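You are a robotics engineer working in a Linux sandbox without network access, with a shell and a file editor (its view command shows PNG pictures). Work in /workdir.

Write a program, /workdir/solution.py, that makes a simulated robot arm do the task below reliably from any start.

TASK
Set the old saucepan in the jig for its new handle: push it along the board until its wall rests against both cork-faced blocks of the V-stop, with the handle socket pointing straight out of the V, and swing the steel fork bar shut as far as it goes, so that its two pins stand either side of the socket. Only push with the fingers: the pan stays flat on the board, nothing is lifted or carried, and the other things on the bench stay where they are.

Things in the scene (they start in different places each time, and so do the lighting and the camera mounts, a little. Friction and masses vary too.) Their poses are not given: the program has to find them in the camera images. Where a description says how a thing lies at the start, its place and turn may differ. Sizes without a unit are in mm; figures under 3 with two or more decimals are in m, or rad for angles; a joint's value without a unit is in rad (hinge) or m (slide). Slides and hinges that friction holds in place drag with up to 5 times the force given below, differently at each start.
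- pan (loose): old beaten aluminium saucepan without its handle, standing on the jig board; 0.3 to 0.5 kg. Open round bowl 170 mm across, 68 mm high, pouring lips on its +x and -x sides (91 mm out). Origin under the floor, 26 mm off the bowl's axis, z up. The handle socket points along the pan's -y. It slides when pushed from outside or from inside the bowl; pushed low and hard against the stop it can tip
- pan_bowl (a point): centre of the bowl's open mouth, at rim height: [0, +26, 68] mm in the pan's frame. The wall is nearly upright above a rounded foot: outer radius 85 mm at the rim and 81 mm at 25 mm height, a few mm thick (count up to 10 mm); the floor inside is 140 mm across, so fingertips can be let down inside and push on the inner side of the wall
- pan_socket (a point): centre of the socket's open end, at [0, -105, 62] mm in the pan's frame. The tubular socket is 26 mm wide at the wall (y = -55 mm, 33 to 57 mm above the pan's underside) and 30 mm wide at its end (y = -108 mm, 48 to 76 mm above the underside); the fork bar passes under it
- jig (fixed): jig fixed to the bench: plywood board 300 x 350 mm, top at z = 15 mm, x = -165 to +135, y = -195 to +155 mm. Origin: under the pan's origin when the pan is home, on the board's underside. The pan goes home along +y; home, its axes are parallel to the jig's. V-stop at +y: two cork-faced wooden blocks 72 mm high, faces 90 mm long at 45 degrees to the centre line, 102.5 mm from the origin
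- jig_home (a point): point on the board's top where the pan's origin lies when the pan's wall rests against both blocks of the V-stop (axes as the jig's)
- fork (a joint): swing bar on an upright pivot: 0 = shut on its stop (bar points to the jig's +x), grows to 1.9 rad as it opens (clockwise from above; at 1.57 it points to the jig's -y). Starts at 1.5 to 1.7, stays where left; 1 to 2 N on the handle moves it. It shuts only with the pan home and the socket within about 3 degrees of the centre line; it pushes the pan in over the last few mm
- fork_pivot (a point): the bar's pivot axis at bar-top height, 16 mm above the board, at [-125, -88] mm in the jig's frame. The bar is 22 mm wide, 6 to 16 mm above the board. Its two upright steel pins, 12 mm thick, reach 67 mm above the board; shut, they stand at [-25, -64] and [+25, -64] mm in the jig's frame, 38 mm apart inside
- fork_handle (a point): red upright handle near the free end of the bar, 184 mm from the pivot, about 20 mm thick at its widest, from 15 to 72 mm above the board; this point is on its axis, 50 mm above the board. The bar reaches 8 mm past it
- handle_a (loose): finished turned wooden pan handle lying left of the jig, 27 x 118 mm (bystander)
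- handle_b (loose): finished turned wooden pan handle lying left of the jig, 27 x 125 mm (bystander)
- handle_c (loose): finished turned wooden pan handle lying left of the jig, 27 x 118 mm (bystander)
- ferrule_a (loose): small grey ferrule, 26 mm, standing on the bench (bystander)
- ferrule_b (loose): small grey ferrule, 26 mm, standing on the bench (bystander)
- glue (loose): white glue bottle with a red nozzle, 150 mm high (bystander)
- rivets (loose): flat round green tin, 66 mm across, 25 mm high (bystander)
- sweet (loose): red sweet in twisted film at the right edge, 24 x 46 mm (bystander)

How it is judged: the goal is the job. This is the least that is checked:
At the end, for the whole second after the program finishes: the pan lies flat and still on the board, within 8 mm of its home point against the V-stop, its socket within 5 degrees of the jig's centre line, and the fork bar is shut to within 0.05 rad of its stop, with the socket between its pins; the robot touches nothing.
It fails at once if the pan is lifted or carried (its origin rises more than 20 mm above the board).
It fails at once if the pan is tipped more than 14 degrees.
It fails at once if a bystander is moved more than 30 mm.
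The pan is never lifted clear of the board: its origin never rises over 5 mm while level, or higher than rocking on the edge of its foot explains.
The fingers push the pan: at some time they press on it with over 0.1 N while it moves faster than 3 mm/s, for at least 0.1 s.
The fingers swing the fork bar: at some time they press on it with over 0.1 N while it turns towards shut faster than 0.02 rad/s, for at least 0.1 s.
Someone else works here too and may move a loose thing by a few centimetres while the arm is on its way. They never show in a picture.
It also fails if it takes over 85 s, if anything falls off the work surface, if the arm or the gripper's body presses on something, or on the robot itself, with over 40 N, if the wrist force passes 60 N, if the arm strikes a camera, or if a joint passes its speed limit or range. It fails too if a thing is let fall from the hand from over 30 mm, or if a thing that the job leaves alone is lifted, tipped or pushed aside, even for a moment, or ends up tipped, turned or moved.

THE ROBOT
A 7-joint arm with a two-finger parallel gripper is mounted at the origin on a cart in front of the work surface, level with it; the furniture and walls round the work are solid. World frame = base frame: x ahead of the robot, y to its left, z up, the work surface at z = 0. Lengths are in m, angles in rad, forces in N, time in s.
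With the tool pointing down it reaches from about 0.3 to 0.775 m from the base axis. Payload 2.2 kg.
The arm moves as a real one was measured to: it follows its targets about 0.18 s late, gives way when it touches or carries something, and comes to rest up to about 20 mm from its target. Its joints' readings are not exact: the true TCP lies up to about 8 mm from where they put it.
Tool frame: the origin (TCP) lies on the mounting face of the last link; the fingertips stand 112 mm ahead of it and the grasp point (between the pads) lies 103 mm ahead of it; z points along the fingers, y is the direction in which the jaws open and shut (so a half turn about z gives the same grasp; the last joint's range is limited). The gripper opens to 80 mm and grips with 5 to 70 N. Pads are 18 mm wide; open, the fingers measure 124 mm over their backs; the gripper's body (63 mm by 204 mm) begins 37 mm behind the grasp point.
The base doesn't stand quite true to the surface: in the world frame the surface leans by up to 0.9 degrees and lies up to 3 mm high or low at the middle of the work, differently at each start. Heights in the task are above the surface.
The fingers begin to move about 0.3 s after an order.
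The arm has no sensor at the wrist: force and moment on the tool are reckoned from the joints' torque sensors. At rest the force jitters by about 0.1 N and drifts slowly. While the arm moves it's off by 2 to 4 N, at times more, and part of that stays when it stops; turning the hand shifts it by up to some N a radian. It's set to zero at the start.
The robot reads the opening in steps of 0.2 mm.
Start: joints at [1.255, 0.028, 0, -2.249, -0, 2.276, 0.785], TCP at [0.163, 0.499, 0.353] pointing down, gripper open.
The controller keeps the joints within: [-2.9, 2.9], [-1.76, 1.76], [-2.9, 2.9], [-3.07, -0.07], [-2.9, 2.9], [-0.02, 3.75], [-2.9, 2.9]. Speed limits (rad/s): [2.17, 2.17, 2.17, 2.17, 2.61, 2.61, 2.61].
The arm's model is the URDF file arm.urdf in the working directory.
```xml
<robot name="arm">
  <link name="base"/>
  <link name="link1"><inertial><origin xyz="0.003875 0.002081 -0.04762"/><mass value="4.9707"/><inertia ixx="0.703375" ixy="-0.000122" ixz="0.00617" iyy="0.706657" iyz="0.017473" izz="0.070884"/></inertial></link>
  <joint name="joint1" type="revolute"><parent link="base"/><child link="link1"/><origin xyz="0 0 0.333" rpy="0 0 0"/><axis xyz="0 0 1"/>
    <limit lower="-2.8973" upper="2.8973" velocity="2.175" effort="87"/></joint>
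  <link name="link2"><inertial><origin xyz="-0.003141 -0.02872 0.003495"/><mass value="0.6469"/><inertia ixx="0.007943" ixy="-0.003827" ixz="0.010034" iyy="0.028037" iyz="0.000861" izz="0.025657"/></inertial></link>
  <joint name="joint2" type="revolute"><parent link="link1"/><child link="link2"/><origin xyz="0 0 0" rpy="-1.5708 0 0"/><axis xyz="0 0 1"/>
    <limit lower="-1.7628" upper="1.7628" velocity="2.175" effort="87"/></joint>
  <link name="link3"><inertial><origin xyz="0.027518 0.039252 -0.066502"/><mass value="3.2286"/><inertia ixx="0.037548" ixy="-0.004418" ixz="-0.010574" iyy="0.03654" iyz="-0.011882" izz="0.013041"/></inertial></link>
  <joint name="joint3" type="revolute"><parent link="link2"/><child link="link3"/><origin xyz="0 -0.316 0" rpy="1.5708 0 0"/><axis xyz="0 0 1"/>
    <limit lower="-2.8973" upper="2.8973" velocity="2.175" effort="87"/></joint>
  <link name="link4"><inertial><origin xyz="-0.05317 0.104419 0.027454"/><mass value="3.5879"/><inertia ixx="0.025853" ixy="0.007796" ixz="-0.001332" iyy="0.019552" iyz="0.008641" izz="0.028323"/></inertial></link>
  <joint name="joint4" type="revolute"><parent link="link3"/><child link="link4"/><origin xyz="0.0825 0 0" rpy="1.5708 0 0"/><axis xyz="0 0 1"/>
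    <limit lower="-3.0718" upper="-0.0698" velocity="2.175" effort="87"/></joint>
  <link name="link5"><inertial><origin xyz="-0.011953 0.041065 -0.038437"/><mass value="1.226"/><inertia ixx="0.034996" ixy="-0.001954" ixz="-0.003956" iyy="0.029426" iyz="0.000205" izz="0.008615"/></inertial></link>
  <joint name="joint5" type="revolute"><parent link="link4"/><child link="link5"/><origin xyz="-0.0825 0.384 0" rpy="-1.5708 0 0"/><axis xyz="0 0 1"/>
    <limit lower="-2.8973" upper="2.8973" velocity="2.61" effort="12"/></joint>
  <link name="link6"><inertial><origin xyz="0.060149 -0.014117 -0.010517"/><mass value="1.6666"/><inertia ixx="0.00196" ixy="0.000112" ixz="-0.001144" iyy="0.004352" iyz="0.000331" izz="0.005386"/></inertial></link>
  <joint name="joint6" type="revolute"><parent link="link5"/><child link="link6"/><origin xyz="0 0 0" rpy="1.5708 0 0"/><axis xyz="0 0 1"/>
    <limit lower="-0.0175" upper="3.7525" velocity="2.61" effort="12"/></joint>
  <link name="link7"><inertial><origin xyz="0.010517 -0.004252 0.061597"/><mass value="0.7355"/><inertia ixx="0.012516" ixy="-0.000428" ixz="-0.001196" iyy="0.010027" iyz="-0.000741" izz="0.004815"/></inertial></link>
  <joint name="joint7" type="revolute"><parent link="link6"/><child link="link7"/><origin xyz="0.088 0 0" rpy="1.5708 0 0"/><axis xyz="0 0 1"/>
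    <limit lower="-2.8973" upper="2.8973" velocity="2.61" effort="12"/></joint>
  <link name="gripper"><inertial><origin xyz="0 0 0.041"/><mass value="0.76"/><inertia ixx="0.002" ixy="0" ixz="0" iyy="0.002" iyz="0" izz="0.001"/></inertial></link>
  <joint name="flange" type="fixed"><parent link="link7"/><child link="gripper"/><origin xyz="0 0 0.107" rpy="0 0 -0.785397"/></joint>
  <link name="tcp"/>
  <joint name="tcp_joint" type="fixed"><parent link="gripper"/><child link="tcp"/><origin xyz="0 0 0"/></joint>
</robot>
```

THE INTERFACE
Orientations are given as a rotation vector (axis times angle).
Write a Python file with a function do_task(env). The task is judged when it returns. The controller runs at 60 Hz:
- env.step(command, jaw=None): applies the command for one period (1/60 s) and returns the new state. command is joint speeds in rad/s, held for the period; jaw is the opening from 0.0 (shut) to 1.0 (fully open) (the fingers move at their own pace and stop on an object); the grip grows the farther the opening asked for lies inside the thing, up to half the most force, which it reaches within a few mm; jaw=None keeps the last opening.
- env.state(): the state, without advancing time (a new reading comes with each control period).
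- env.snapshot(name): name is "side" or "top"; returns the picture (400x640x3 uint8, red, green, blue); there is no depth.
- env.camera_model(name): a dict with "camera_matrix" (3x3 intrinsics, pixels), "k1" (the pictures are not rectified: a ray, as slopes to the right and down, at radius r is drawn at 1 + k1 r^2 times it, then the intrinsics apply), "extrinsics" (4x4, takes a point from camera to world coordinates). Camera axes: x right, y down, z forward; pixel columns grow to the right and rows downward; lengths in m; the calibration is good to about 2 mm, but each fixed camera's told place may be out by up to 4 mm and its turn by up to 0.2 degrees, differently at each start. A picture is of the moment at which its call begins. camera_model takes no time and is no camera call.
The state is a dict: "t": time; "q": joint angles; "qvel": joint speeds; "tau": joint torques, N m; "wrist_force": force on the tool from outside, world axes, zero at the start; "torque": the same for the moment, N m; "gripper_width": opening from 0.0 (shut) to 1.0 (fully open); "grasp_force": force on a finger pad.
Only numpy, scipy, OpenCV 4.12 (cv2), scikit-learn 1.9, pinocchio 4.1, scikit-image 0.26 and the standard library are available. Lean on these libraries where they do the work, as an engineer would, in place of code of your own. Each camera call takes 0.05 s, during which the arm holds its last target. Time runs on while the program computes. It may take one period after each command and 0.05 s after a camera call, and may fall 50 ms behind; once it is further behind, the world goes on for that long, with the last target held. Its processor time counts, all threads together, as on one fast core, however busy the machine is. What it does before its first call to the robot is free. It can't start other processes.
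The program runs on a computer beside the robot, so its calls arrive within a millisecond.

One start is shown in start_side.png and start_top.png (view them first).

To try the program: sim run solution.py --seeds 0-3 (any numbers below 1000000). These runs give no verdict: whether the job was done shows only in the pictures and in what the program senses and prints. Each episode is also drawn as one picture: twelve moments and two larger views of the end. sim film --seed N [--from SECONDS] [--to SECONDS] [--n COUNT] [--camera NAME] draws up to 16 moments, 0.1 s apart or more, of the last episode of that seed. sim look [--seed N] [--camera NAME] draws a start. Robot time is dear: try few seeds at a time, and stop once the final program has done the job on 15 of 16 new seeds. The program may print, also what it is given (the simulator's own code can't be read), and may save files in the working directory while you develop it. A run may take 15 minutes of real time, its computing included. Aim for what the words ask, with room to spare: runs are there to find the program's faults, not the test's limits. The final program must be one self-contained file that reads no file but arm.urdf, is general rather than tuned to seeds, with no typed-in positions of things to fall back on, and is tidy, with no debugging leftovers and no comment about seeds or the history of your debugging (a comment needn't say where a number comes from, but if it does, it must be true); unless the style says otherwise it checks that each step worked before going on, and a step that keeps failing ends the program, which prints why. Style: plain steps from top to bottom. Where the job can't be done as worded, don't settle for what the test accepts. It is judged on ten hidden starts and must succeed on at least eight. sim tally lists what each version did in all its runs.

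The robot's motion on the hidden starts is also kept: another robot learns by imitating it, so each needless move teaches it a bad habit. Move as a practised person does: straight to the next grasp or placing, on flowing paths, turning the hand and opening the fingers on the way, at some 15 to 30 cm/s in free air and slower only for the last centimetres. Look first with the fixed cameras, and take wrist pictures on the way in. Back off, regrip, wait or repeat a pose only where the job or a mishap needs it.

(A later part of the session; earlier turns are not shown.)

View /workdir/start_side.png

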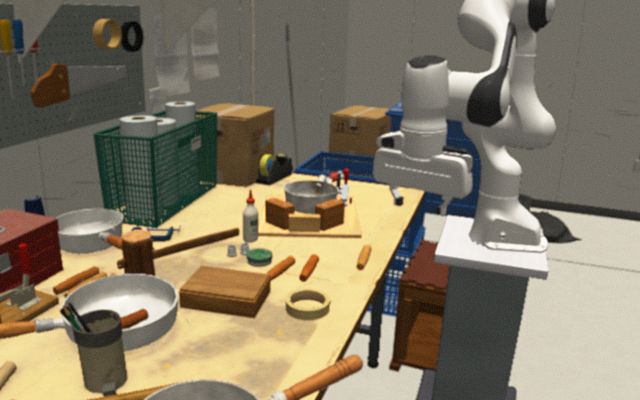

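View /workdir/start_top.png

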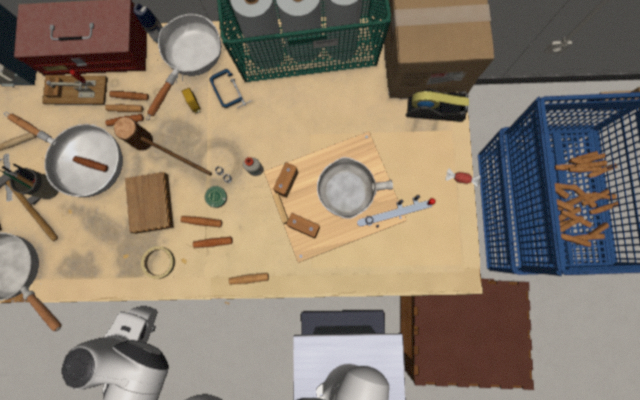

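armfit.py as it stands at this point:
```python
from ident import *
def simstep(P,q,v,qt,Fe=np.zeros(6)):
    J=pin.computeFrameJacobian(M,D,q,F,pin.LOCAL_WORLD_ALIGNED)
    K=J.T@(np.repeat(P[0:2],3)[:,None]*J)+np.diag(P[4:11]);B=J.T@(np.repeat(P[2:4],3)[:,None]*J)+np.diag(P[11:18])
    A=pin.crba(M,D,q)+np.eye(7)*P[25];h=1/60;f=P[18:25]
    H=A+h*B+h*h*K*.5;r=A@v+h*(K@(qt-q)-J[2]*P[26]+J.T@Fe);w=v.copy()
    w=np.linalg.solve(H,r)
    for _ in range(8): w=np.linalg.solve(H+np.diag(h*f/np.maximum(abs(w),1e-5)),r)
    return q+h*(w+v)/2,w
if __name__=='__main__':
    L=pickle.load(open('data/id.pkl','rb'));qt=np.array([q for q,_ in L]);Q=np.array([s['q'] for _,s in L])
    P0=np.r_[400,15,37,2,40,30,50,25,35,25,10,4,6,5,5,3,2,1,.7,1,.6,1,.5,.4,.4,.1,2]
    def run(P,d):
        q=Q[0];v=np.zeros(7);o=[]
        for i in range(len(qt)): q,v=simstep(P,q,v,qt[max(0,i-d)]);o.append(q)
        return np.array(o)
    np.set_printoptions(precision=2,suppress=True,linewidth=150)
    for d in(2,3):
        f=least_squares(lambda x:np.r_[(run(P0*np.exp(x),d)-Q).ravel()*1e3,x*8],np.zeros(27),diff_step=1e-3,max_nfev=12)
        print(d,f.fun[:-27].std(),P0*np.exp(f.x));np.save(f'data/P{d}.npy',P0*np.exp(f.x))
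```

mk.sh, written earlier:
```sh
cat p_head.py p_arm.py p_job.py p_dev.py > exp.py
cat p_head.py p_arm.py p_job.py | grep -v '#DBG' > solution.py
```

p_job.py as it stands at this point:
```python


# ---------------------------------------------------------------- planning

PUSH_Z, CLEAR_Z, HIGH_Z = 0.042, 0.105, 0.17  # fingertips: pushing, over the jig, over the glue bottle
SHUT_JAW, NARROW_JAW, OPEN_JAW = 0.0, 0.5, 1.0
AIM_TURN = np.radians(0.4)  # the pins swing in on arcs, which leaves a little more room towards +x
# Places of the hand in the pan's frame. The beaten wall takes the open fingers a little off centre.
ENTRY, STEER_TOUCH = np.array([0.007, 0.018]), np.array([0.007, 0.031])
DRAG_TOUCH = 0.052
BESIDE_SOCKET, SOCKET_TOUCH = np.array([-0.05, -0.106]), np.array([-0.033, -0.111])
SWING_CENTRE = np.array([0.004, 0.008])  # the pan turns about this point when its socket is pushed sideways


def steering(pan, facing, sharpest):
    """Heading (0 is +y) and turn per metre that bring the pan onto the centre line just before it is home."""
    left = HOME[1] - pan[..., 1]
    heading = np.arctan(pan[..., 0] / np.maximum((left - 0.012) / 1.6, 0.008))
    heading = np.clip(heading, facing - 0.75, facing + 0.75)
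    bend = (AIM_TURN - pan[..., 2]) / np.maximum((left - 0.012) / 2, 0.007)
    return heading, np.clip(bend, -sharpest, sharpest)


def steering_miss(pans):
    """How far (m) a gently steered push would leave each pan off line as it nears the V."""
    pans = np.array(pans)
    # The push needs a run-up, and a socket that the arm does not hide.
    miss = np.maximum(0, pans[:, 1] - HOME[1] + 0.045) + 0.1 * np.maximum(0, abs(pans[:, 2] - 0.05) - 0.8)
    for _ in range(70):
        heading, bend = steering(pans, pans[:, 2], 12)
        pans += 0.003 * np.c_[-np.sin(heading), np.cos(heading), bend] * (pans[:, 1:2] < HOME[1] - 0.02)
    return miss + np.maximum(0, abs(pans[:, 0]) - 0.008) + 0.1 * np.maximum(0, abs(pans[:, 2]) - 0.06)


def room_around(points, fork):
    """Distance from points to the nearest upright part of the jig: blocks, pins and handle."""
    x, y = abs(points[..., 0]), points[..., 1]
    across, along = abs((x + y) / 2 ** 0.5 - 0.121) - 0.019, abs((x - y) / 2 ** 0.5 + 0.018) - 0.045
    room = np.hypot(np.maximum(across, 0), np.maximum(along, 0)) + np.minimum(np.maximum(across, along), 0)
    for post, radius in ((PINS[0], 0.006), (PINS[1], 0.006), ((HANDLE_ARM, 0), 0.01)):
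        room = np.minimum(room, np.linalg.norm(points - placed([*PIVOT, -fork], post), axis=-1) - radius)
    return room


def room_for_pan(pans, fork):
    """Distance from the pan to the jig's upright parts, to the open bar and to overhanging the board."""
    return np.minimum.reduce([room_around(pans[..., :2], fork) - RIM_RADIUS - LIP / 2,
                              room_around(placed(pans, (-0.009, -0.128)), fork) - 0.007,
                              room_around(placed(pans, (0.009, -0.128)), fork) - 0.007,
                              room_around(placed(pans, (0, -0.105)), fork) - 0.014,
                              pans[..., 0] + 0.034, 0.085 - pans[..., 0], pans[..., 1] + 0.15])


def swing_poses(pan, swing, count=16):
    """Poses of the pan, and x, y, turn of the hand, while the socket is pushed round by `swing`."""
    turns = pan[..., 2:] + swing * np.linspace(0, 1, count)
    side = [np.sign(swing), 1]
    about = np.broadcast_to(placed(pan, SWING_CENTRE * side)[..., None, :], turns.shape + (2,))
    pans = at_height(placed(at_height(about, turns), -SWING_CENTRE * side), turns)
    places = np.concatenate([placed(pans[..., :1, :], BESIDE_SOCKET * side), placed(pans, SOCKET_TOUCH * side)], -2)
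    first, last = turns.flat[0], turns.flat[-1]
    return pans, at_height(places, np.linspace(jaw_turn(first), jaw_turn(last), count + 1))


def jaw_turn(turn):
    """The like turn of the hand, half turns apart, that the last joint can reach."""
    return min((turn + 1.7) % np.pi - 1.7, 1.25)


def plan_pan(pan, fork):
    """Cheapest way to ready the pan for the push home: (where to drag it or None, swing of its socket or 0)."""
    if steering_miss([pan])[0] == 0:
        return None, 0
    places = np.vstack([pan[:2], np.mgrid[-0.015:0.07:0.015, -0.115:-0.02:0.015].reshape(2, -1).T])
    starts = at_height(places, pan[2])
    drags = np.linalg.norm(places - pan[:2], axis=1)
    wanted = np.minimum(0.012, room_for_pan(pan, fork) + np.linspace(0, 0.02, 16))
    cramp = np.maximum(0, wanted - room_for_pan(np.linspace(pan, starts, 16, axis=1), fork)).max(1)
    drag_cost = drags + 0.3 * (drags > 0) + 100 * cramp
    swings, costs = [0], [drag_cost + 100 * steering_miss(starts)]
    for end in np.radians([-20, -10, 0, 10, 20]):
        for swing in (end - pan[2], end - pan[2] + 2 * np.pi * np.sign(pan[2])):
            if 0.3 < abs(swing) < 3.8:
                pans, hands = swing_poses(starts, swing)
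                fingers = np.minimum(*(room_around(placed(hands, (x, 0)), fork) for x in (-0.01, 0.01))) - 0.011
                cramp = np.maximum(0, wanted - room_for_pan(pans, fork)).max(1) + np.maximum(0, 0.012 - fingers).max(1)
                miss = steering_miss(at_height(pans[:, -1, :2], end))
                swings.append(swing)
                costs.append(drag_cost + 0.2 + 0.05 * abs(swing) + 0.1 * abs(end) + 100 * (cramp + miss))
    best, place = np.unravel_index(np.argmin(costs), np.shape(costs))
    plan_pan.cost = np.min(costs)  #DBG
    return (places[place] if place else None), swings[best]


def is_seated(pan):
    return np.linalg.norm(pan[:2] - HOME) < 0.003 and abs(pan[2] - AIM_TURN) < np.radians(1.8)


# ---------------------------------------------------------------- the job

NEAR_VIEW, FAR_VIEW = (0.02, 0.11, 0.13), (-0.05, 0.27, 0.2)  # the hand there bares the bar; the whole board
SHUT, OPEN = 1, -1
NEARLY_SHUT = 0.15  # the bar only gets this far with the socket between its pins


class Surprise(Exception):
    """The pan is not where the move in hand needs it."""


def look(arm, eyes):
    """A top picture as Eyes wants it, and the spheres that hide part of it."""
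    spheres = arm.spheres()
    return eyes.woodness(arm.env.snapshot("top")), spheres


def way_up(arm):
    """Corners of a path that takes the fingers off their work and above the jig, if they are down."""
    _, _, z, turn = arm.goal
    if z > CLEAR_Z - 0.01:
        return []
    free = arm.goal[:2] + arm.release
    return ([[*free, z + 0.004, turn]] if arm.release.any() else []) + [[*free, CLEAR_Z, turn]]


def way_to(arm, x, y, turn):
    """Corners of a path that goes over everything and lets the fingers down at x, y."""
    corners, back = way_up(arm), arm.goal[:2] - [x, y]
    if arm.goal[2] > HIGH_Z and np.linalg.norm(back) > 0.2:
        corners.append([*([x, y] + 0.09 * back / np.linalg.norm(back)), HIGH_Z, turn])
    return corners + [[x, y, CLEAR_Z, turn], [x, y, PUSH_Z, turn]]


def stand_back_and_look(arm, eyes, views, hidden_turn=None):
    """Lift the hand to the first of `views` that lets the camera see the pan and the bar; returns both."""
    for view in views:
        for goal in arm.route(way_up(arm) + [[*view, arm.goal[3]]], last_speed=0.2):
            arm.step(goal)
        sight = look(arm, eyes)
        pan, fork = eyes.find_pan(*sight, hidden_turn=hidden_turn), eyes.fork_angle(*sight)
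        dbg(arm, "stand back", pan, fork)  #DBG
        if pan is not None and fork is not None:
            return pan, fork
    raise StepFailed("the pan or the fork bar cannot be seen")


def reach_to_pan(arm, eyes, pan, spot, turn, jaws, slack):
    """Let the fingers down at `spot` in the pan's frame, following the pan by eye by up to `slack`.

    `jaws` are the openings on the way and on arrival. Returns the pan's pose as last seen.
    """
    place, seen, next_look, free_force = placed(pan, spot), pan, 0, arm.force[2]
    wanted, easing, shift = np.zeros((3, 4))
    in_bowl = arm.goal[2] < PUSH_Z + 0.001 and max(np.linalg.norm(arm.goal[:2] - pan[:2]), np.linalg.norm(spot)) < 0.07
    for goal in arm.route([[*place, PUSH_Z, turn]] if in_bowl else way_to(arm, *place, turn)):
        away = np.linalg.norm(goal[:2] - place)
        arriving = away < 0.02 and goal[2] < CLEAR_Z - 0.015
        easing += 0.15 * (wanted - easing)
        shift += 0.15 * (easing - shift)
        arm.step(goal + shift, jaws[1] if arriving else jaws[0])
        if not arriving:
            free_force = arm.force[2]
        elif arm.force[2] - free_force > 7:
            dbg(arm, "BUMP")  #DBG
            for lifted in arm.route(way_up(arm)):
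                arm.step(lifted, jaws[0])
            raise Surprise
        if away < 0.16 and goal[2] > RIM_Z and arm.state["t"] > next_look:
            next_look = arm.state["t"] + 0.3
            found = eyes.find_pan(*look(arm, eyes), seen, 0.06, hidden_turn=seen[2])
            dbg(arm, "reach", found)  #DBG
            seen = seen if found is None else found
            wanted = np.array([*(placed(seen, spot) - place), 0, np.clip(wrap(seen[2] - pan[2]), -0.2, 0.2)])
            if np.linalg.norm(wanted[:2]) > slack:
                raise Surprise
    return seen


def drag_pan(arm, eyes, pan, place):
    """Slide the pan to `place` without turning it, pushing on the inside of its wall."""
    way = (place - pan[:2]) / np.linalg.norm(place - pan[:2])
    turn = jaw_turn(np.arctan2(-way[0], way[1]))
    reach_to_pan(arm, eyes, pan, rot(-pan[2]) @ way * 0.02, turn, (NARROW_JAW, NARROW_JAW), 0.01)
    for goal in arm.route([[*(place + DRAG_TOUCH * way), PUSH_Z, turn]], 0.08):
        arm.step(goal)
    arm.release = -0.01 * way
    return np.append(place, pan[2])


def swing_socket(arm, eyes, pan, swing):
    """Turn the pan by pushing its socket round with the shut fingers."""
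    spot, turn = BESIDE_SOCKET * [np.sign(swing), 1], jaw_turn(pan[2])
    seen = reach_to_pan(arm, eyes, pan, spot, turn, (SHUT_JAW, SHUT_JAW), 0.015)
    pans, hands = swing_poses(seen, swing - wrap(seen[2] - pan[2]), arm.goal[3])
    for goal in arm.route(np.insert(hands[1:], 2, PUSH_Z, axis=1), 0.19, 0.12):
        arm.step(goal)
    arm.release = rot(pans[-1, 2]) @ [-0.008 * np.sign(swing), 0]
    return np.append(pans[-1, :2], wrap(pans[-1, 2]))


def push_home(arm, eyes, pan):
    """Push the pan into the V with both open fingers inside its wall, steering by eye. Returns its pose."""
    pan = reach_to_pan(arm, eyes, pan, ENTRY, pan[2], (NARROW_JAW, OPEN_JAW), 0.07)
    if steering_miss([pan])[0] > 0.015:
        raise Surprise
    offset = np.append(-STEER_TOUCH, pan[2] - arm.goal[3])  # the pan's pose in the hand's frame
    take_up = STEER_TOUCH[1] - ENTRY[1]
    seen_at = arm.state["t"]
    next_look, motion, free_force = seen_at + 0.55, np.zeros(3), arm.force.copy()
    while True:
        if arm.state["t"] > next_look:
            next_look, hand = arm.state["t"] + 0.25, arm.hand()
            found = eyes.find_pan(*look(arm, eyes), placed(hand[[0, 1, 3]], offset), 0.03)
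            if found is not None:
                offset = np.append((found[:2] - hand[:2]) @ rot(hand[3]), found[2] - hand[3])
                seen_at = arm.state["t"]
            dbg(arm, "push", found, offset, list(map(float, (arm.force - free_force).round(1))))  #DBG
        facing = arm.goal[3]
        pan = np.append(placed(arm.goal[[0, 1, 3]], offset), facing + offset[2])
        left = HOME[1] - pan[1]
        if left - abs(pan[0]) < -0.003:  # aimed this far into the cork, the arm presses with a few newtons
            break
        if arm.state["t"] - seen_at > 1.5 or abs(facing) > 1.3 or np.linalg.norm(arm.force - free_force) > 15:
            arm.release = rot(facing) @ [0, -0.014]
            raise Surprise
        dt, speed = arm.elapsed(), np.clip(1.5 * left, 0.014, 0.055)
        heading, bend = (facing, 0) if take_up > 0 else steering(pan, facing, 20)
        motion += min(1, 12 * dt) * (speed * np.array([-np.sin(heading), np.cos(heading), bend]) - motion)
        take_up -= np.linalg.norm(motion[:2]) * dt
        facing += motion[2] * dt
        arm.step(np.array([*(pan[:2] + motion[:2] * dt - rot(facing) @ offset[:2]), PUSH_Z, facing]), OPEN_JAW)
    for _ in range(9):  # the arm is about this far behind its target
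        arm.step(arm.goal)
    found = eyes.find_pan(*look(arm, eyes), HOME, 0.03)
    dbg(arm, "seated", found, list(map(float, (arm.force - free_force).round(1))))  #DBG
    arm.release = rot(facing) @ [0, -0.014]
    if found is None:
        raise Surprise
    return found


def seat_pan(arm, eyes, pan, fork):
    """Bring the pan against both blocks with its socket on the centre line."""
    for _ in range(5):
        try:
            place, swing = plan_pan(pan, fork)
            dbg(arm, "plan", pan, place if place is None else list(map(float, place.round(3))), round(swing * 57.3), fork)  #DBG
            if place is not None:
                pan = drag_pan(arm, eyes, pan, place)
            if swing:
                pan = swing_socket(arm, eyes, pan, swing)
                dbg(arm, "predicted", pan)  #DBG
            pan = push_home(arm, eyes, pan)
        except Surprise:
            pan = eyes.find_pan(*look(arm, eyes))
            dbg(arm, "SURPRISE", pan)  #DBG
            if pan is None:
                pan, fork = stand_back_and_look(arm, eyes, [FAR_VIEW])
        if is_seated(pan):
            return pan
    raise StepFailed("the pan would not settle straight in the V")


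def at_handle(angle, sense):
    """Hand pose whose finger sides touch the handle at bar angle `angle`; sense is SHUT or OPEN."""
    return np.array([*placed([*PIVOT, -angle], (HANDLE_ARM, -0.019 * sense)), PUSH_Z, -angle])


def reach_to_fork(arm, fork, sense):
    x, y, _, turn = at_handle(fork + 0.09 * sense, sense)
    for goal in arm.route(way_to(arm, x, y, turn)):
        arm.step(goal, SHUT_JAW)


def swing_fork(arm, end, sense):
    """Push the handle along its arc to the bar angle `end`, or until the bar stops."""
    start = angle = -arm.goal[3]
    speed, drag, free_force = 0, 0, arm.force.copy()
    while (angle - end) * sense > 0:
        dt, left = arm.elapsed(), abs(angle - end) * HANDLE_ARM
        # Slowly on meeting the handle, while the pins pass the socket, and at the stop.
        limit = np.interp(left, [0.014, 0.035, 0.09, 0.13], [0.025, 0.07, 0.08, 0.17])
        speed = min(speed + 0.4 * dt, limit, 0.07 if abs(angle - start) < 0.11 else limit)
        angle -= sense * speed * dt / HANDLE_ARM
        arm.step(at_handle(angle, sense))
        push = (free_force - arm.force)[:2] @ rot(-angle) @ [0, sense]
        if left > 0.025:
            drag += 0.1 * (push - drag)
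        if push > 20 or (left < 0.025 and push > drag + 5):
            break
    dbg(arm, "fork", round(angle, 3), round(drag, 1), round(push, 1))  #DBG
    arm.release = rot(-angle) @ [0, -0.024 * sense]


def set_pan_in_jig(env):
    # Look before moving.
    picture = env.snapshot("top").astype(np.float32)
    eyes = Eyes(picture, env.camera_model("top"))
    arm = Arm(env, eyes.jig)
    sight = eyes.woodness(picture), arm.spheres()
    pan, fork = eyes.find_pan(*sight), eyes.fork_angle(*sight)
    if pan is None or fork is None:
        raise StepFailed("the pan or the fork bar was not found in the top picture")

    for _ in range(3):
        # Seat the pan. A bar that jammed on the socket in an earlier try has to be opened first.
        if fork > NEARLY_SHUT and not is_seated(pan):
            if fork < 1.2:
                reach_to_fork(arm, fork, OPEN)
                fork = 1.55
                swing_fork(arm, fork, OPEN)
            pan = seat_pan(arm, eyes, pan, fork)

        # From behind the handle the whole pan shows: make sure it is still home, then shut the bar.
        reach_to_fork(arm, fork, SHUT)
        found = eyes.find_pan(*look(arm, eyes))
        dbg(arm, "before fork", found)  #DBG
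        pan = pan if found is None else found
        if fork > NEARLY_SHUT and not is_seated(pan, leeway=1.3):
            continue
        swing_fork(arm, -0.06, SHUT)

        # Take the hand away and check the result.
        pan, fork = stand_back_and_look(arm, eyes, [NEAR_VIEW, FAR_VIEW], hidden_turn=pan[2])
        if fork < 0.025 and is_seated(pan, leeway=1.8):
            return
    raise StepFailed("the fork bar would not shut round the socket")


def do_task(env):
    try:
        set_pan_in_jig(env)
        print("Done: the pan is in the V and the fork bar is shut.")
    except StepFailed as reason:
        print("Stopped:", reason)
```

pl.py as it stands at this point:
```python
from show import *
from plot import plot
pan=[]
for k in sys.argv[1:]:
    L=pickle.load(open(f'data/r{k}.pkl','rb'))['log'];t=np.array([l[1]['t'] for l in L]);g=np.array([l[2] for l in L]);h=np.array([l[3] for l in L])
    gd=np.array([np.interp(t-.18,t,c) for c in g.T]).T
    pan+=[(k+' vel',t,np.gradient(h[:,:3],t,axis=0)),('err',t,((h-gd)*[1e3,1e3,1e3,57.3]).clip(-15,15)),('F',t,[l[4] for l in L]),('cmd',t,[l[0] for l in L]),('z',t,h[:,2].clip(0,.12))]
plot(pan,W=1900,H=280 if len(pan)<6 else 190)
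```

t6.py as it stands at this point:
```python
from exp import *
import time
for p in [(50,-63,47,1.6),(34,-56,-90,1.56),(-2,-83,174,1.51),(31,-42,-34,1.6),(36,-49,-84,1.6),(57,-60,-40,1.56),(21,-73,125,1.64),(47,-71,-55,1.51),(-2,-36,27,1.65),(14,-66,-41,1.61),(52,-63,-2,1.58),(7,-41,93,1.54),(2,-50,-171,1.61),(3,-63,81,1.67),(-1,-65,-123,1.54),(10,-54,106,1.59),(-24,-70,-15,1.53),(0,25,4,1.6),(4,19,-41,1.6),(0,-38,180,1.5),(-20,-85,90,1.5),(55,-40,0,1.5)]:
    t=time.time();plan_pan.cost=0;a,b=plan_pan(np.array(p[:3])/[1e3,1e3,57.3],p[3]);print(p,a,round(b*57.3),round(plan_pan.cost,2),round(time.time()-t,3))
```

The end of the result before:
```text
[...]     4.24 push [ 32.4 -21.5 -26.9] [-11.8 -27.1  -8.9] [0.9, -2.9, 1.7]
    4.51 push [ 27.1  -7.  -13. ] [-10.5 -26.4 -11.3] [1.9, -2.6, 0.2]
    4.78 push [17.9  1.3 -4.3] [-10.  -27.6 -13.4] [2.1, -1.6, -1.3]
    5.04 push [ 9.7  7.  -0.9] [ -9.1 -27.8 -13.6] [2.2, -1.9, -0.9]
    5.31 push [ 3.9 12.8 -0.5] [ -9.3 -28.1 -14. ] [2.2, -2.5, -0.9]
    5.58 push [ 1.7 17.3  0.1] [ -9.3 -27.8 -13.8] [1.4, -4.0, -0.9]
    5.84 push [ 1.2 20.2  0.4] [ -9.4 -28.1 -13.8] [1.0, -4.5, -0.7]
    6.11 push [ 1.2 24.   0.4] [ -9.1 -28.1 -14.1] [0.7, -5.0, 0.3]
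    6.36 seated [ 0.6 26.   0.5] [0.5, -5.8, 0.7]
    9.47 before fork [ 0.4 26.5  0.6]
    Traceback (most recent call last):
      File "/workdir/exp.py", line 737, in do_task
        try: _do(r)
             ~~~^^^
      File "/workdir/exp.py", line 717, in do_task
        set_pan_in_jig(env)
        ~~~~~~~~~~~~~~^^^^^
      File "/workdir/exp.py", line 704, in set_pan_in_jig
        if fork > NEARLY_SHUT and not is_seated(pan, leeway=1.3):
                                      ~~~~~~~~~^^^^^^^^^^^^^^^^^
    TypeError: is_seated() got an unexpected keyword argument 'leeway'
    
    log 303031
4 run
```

```bash
cd /workdir; python - <<'E'
def rep(s,a,b):
    assert a in s,a
    return s.replace(a,b)
s=open('p_job.py').read()
a=s.index("BESIDE_SOCKET, SOCKET_TOUCH");b=s.index("\n\n\ndef steering(")
s=s[:a]+'''BESIDE_SOCKET = np.array([-0.05, -0.106])
SOCKET_CORNER = np.array([-0.013, -0.082])  # where socket and wall meet
SWING_CENTRE = np.array([0.006, 0.009])  # the pan turns about this point when its socket is pushed sideways
SHUT_FINGERS = np.array([0.02, 0.009])  # half their size along and across the jaws'''+s[b:]
a=s.index("def swing_poses");b=s.index("# ---------------------------------------------------------------- the job")
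s=s[:a]+'''def jaw_turn(turn):
    """The like turn of the hand, half turns apart, that the last joint can reach."""
    return min((turn + 2.2) % np.pi - 2.2, 1.25) if turn < 0 or turn > 1.8 else min(turn, 1.25)


def swing_poses(pan, swing, nudge, first_turn):
    """Poses of the pan, and x, y, turn of the hand, while the socket is pushed round by `swing`.

    The fingers lie in the corner between socket and wall, so early in the swing they can
    also push the pan away by `nudge`, clear of whatever the socket points at.
    """
    share = np.linspace(0, 1, 16) ** 1.5
    side = np.array([np.sign(swing), 1])
    turns = pan[..., 2:] + swing * share
    away = placed(at_height(np.zeros(turns.shape + (2,)), turns), side * [0.3, 0.95])
    nudges = np.multiply.outer(nudge, np.diff(np.tanh(abs(swing) * share / 0.45), prepend=0))
    about = placed(pan, SWING_CENTRE * side)[..., None, :] + np.cumsum(nudges[..., None] * away, -2)
    pans = at_height(placed(at_height(about, turns), -SWING_CENTRE * side), turns)
    hand_turns = first_turn + (wrap(turns.flat[-1]) - first_turn) * share
    c, s = np.cos(hand_turns - turns), np.sin(hand_turns - turns)
    long, short = SHUT_FINGERS
    touch = side[0] * (SOCKET_CORNER[0] - np.hypot(long * c, short * s)), SOCKET_CORNER[1] - np.hypot(long * s, short * c)
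    return pans, at_height(placed(pans, touch), hand_turns)


def plan_pan(pan, fork):
    """Cheapest way to ready the pan for the push home: (place to drag it to or None, swing or 0, nudge)."""
    if steering_miss([pan])[0] == 0:
        return None, 0, 0
    nudges = np.arange(0, 0.065, 0.01)
    places = np.mgrid[-0.015:0.07:0.015, -0.115:-0.02:0.015].reshape(2, -1).T
    starts = at_height(np.vstack([np.tile(pan[:2], (len(nudges), 1)), places]), pan[2])
    nudges = np.pad(nudges, (0, len(places)))
    drags = np.linalg.norm(starts - pan, axis=1)
    margin = np.minimum(0.012, room_for_pan(pan, fork) + np.linspace(0, 0.02, 16))

    def cramp(room, needed):
        return np.maximum(0, needed - room).max(1)

    base = drags + 0.4 * (drags > 0) + nudges
    base += 50 * cramp(room_for_pan(np.linspace(pan, starts, 16, axis=1), fork), margin) * (drags > 0)
    swings, costs = [0], [base + 50 * steering_miss(starts)]
    for end in np.radians([-20, -10, 0, 10, 20]):
        for swing in (end - pan[2], end - pan[2] + 2 * np.pi * np.sign(pan[2])):
            if 0.3 < abs(swing) < 3.8:
                pans, hands = swing_poses(starts, swing, nudges, jaw_turn(pan[2]))
                hands[:, 0, :2] = placed(starts, BESIDE_SOCKET * [np.sign(swing), 1])
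                fingers = np.minimum(*(room_around(placed(hands, (x, 0)), fork) for x in (-0.01, 0.01))) - 0.011
                trouble = cramp(room_for_pan(pans, fork), margin) + cramp(fingers, 0.012)
                trouble += steering_miss(at_height(pans[:, -1, :2], end))
                swings.append(swing)
                costs.append(base + 0.2 + 0.05 * abs(swing) + 0.1 * abs(end) + 50 * trouble)
    best, start = np.unravel_index(np.argmin(costs), np.shape(costs))
    plan_pan.cost = np.min(costs)  #DBG
    return (starts[start, :2] if drags[start] else None), swings[best], nudges[start]


def is_seated(pan, leeway=1.0):
    return np.linalg.norm(pan[:2] - HOME) < 0.0025 * leeway and abs(pan[2] - AIM_TURN) < np.radians(1.8) * leeway


'''+s[b:]
s=rep(s,'''    return min((turn + 2.2) % np.pi - 2.2, 1.25) if turn < 0 or turn > 1.8 else min(turn, 1.25)''','''    return min(turn - np.pi * np.sign(turn) if abs(turn) > 1.9 else turn, 1.25)''')
s=rep(s,"def swing_socket(arm, eyes, pan, swing)","def swing_socket(arm, eyes, pan, swing, nudge)")
s=rep(s,"pan[2]), arm.goal[3])\n    for goal in arm.route(np.insert(hands[1:], 2, PUSH_Z, axis=1), 0.19, 0.12)","pan[2]), nudge, arm.goal[3])\n    for goal in arm.route(np.insert(hands, 2, PUSH_Z, axis=1), 0.16, 0.12)")
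s=rep(s,"place, swing = plan_pan","place, swing, nudge = plan_pan");s=rep(s,"round(swing * 57.3), fork","round(swing * 57.3), nudge, round(fork, 2)");s=rep(s,"= swing_socket(arm, eyes, pan, swing)","= swing_socket(arm, eyes, pan, swing, nudge)")
s=rep(s,"np.array([0.007, 0.018]), np.array([0.007, 0.031])","np.array([0.008, 0.017]), np.array([0.008, 0.029])")
s=rep(s,"DRAG_TOUCH = 0.052","DRAG_TOUCH = 0.054")
open('p_job.py','w').write(s)
E
sh mk.sh; sed -i 's/a,b=plan_pan/a,b,n=plan_pan/; s/round(b\*57.3),/round(b*57.3),n,/' t6.py; python t6.py
cat > dry.py <<'E'
from armfit import simstep
import exp,pickle,numpy as np
exp.dbg=lambda *a:None
class Env:
    def __init__(s,k): s.D=pickle.load(open(f'data/r{k}.pkl','rb'));s.P=np.load('data/Q3.npy');s.q=np.array([1.255,0.028,0,-2.249,0,2.276,0.785]);s.v=np.zeros(7);s.tg=[s.q]*6;s.t=0
    def state(s): return dict(t=s.t,q=s.q,qvel=s.v,wrist_force=np.zeros(3))
    def step(s,c,j=None): s.tg.append(s.tg[-1]+c/60);s.q,s.v=simstep(s.P,s.q,s.v,s.tg[-4]);s.t+=1/60;return s.state()
    def snapshot(s,n): s.t+=.05;return s.D['pics'][s.i][2]
    def camera_model(s,n): return s.D[n]
for k,i in(('344831',0),('303031',-2),('317731',-2)):
    e=Env(k);e.i=i;exp._do(exp.Rec(e));print(e.t)
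E
python dry.py
```

```text
(50, -63, 47, 1.6) None 0 0 0 0.002
(34, -56, -90, 1.56) None 90 0.0 0.28 0.019
(-2, -83, 174, 1.51) None -174 0.0 0.35 0.033
(31, -42, -34, 1.6) None 0 0 0 0.002
(36, -49, -84, 1.6) None 84 0.0 0.27 0.019
(57, -60, -40, 1.56) None 40 0.0 0.23 0.018
(21, -73, 125, 1.64) None -125 0.0 0.31 0.021
(47, -71, -55, 1.51) None 55 0.0 0.25 0.018
(-2, -36, 27, 1.65) None 0 0 0 0.002
(14, -66, -41, 1.61) None 0 0 0 0.002
(52, -63, -2, 1.58) None 0 0 0 0.002
(7, -41, 93, 1.54) None -93 0.0 0.28 0.019
(2, -50, -171, 1.61) None 151 0.01 0.6 0.034
(3, -63, 81, 1.67) None -81 0.0 0.27 0.019
(-1, -65, -123, 1.54) None 123 0.04 0.35 0.021
(10, -54, 106, 1.59) None -106 0.0 0.31 0.018
(-24, -70, -15, 1.53) None 0 0 0 0.002
(0, 25, 4, 1.6) [ 0.    -0.025] 0 0.0 0.45 0.007
(4, 19, -41, 1.6) [ 0.    -0.055] 0 0.0 0.47 0.019
(0, -38, 180, 1.5) [ 0.   -0.07] -180 0.0 0.79 0.034
(-20, -85, 90, 1.5) None -80 0.0 0.29 0.02
(55, -40, 0, 1.5) None 0 0.0 0.09 0.016
Stopped: the pan would not settle straight in the V
43.68333333333218
Stopped: the fork bar would not shut round the socket
25.749999999999826
Stopped: the pan or the fork bar was not found in the top picture
0.05
```

```bash
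cd /workdir; cat > go.sh <<'E'
sim run ${2:-exp.py} --seeds $1 > out.txt; cat out.txt >> all.txt; grep -v -e drawn -e 'reach None' out.txt | sed 's/(forces.*limit)//'
E
sh go.sh 9,34,37,19
```

```text
seed 9: ran (21.37 s, 0.14 s of it while the program computed)
  peaks : {'wrist_N': 12.38, 'joint_speed': 0.41}
  printed:
    0.13 plan [ -1.6 -83.8 174.1] None -174 0.0 1.51
    1.66 reach [ -1.5 -83.7 174.1]
    1.98 reach [ -1.5 -83.7 174.1]
    2.29 reach [ -1.5 -83.8 174.2]
    2.61 reach [ -1.5 -83.8 174.2]
    5.69 predicted [   9.5 -102.3    0. ]
    6.96 reach [ -25.7 -118.4   -1.4]
    8.07 push [ -22.2 -114.6    2.7] [ -7.1 -29.8   4. ] [-1.5, -2.9, -0.2]
    8.34 push [ -17.1 -102.8    4.7] [ -6.  -31.6   5.9] [-2.1, -3.0, -0.2]
    8.61 push [-13.2 -87.6   4. ] [ -6.  -31.8   5.9] [-1.9, -2.3, -0.4]
    8.88 push [-10.6 -73.3   3.1] [ -6.1 -32.1   6. ] [-0.5, -2.4, -0.1]
    9.14 push [ -7.9 -58.9   2.2] [ -6.1 -32.3   5.9] [-0.7, -3.0, -0.2]
    9.41 push [ -5.7 -44.7   1.6] [ -6.1 -32.6   6. ] [-0.5, -2.8, -0.1]
    9.68 push [ -3.6 -30.3   1. ] [ -6.2 -32.7   6. ] [-0.8, -3.5, 0.1]
    9.94 push [ -2.1 -16.    0.7] [ -6.3 -32.9   6.1] [-0.7, -3.3, 0.2]
    10.21 push [-0.8 -2.   0.4] [ -6.1 -33.    6. ] [-0.8, -3.0, -0.5]
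    10.47 push [-0.3  8.   0.4] [ -6.3 -33.1   6.1] [-0.4, -2.9, -0.9]
    10.74 push [-0.4 14.2  0.5] [ -6.3 -33.2   6.2] [-0.5, -2.8, -1.1]
    11.01 push [-0.1 18.3  0.5] [ -6.4 -33.1   6.1] [-0.5, -2.6, -0.8]
    11.28 push [ 0.3 22.   0.3] [ -6.1 -33.3   6. ] [-0.7, -2.9, -0.5]
    11.54 push [-0.2 25.6  0.6] [ -6.3 -33.5   6.2] [-0.6, -3.5, -0.5]
    11.76 seated [-0.1 25.7  0.5] [-0.6, -5.4, -0.8]
    14.71 before fork [-0.2 26.1  0.5]
    18.11 fork -0.055 -0.8 4.4
    19.93 stand back [-0.4 26.2  0.5] 1.3877787807814457e-16
    Done: the pan is in the V and the fork bar is shut.
    log 320807
seed 34: ran (12.32 s, 0.15 s of it while the program computed)
  peaks : {'wrist_N': 7.24, 'joint_speed': 0.43}
  printed:
    0.13 plan [   2.1  -49.8 -171.4] None 151 0.01 1.6
    1.77 reach [   2.1  -49.8 -171.4]
    2.08 reach [   2.1  -49.8 -171.4]
    2.38 reach [   2.1  -49.7 -171.4]
    2.70 reach [   2.   -49.9 -171.4]
    5.60 predicted [ -9.3 -75.4 -20. ]
    8.00 push None [ -8. -29.   0.] [-0.9, -0.8, -1.3]
    8.27 push None [ -8. -29.   0.] [0.3, -1.8, -1.4]
    8.53 push None [ -8. -29.   0.] [0.8, -1.7, -2.3]
    8.80 push None [ -8. -29.   0.] [0.7, -1.5, -2.3]
    8.95 SURPRISE None
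    10.87 stand back None 1.6050000000000018
    Stopped: the pan or the fork bar cannot be seen
    log 344831
seed 37: ran (21.91 s, 0.19 s of it while the program computed)
  peaks : {'wrist_N': 10.79, 'joint_speed': 0.6}
  printed:
    0.14 plan [  -0.8  -63.8 -123.5] None 123 0.04 1.54
    2.14 reach [  -0.6  -63.8 -123.5]
    2.46 reach [  -0.7  -63.8 -123.5]
    2.76 reach [  -0.7  -63.8 -123.5]
    3.08 reach [  -0.7  -63.8 -123.5]
    5.94 predicted [  30.6 -102.2    0. ]
    6.28 reach [  71.8 -118.1   -0. ]
    6.59 reach [  73.6 -117.5   -0. ]
    6.91 reach [  73.6 -117.3   -0. ]
    8.34 push [  75.3 -113.     7.1] [ -7.2 -27.    7.2] [0.5, -1.9, -1.4]
    8.61 push [  68.5 -105.     7.9] [ -6.7 -29.5   8.3] [1.8, -2.3, -1.9]
    8.88 push [ 58.3 -93.8   6.5] [ -6.7 -30.4   8.5] [2.6, -2.1, -2.3]
    9.14 push [ 47.6 -82.4   4.7] [ -6.5 -31.1   8.3] [2.5, -1.5, -2.3]
    9.41 push [ 37.6 -70.5   3.1] [ -6.3 -31.5   8. ] [2.1, -1.7, -1.7]
    9.68 push [ 28.4 -58.2   2.2] [ -6.5 -31.5   8.1] [2.2, -2.0, -1.1]
    9.94 push [ 20.6 -46.2   1.3] [ -6.3 -32.2   8. ] [2.0, -2.0, -0.4]
    10.21 push [ 13.  -33.2   1. ] [ -6.7 -32.2   8.1] [2.0, -2.6, -0.1]
    10.47 push [  6.8 -19.9   0.3] [ -6.9 -32.4   7.8] [1.8, -2.9, -0.7]
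    10.74 push [ 2.1 -6.2  0.4] [ -6.8 -32.6   7.9] [1.7, -2.9, -0.8]
    11.01 push [-0.3  5.2  0.2] [ -6.5 -32.9   7.7] [0.7, -2.9, -1.8]
    11.28 push [-0.8 12.   0.5] [ -6.8 -33.1   8. ] [0.1, -2.5, -0.6]
    11.54 push [-0.6 16.6  0.5] [ -6.9 -33.3   8. ] [-0.1, -2.8, -0.2]
    11.81 push [-0.4 20.7  0.5] [ -7.1 -33.    8. ] [-0.0, -2.6, -0.8]
    12.07 push [-0.3 24.8  0.5] [ -7.  -32.9   8. ] [0.5, -2.2, -1.3]
    12.34 seated [ 0.3 26.4  0.5] [0.5, -3.0, -1.7]
    15.29 before fork [ 0.1 26.7  0.8]
    18.57 fork -0.035 7.1 12.1
    20.41 stand back [ 0.2 26.7  0.8] -0.004999999999999866
    Done: the pan is in the V and the fork bar is shut.
    log 342718
seed 19: ran (27.84 s, 0.14 s of it while the program computed)
  peaks : {'wrist_N': 13.35, 'joint_speed': 0.34}
  printed:
    0.14 plan [ 57.5 -60.8 -40.6] None 41 0.0 1.57
    1.98 reach [ 57.7 -60.8 -40.7]
    2.29 reach [ 57.5 -60.8 -40.5]
    2.61 reach [ 57.7 -60.8 -40.7]
    2.91 reach [ 57.4 -60.7 -40.7]
    4.81 predicted [ 61.8 -66.8   0. ]
    5.14 reach [ 70.9 -57.2  -0. ]
    5.46 reach [ 71.7 -57.4  -0. ]
    6.09 reach [ 71.2 -58.3  -6.5]
    7.21 push [ 73.  -49.6  -4.1] [ -6.8 -22.8   1.7] [0.4, -3.1, -1.6]
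    7.53 seated None [1.2, -3.8, -0.6]
    7.53 SURPRISE [ 65.7 -32.4  -2. ]
    7.53 plan [ 65.7 -32.4  -2. ] [0.06, -0.055] 0 0.0 1.57
    10.51 push [ 59.7 -45.1   2.2] [ -7.6 -22.5   3.8] [-0.4, -1.6, -0.2]
    10.78 push [ 56.2 -35.8   3.3] [ -6.4 -23.6   4.8] [1.9, -1.5, 0.1]
    11.04 push [ 45.1 -21.8   2.1] [ -6.7 -23.4   4.8] [1.7, -0.9, -1.0]
    11.31 push [ 34.2 -10.9   0.9] [ -7.  -23.7   4.7] [1.8, -1.3, -0.9]
    11.57 push [24.1 -0.6  0.4] [ -7.  -23.9   4.7] [1.9, -0.5, -0.9]
    11.84 push [16.9  6.7  0.4] [ -7.1 -23.9   4.8] [2.5, -0.9, -0.9]
    12.11 push [12.  11.9  0.4] [ -7.2 -24.    4.7] [2.3, -0.8, -0.1]
    12.38 push [ 9.  15.7  0.3] [ -7.2 -24.2   4.6] [2.7, -1.1, -0.2]
    12.64 push [ 6.8 18.7  0.4] [ -7.2 -24.1   4.7] [2.5, -1.6, -0.6]
    12.91 push [ 4.3 21.1  0.4] [ -7.3 -24.4   4.8] [2.0, -1.6, -0.3]
    13.28 seated [ 2.1 23.8  0.1] [1.1, -3.5, 0.7]
    13.28 plan [ 2.1 23.8  0.1] [0.0, -0.025] 0 0.0 1.57
    16.49 push [ -0.1 -16.5   3.2] [ -7.3 -25.    3.1] [-0.4, -1.1, 0.2]
    16.76 push [ 0.4 -3.4  2.1] [ -7.4 -25.3   3. ] [-0.0, -1.6, 0.4]
    17.02 push [0.2 8.3 0.4] [ -7.4 -24.9   2.8] [-0.3, -1.7, 1.2]
    17.29 push [-0.  14.3  0.3] [ -7.3 -24.8   2.8] [0.0, -2.1, 1.1]
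    17.56 push [ 0.  18.4  0.4] [ -7.2 -25.    2.8] [-0.4, -1.9, 1.0]
    17.82 push [ 0.2 22.4  0.2] [ -7.1 -24.9   2.7] [-0.4, -2.5, 1.1]
    18.23 seated [ 0.  25.6  0.3] [-0.8, -4.7, 1.2]
    21.21 before fork [ 0.  26.3  0.4]
    24.51 fork -0.033 3.7 8.9
    26.34 stand back [ 0.  26.3  0.4] 1.3877787807814457e-16
    Done: the pan is in the V and the fork bar is shut.
    log 304603
4 run
```

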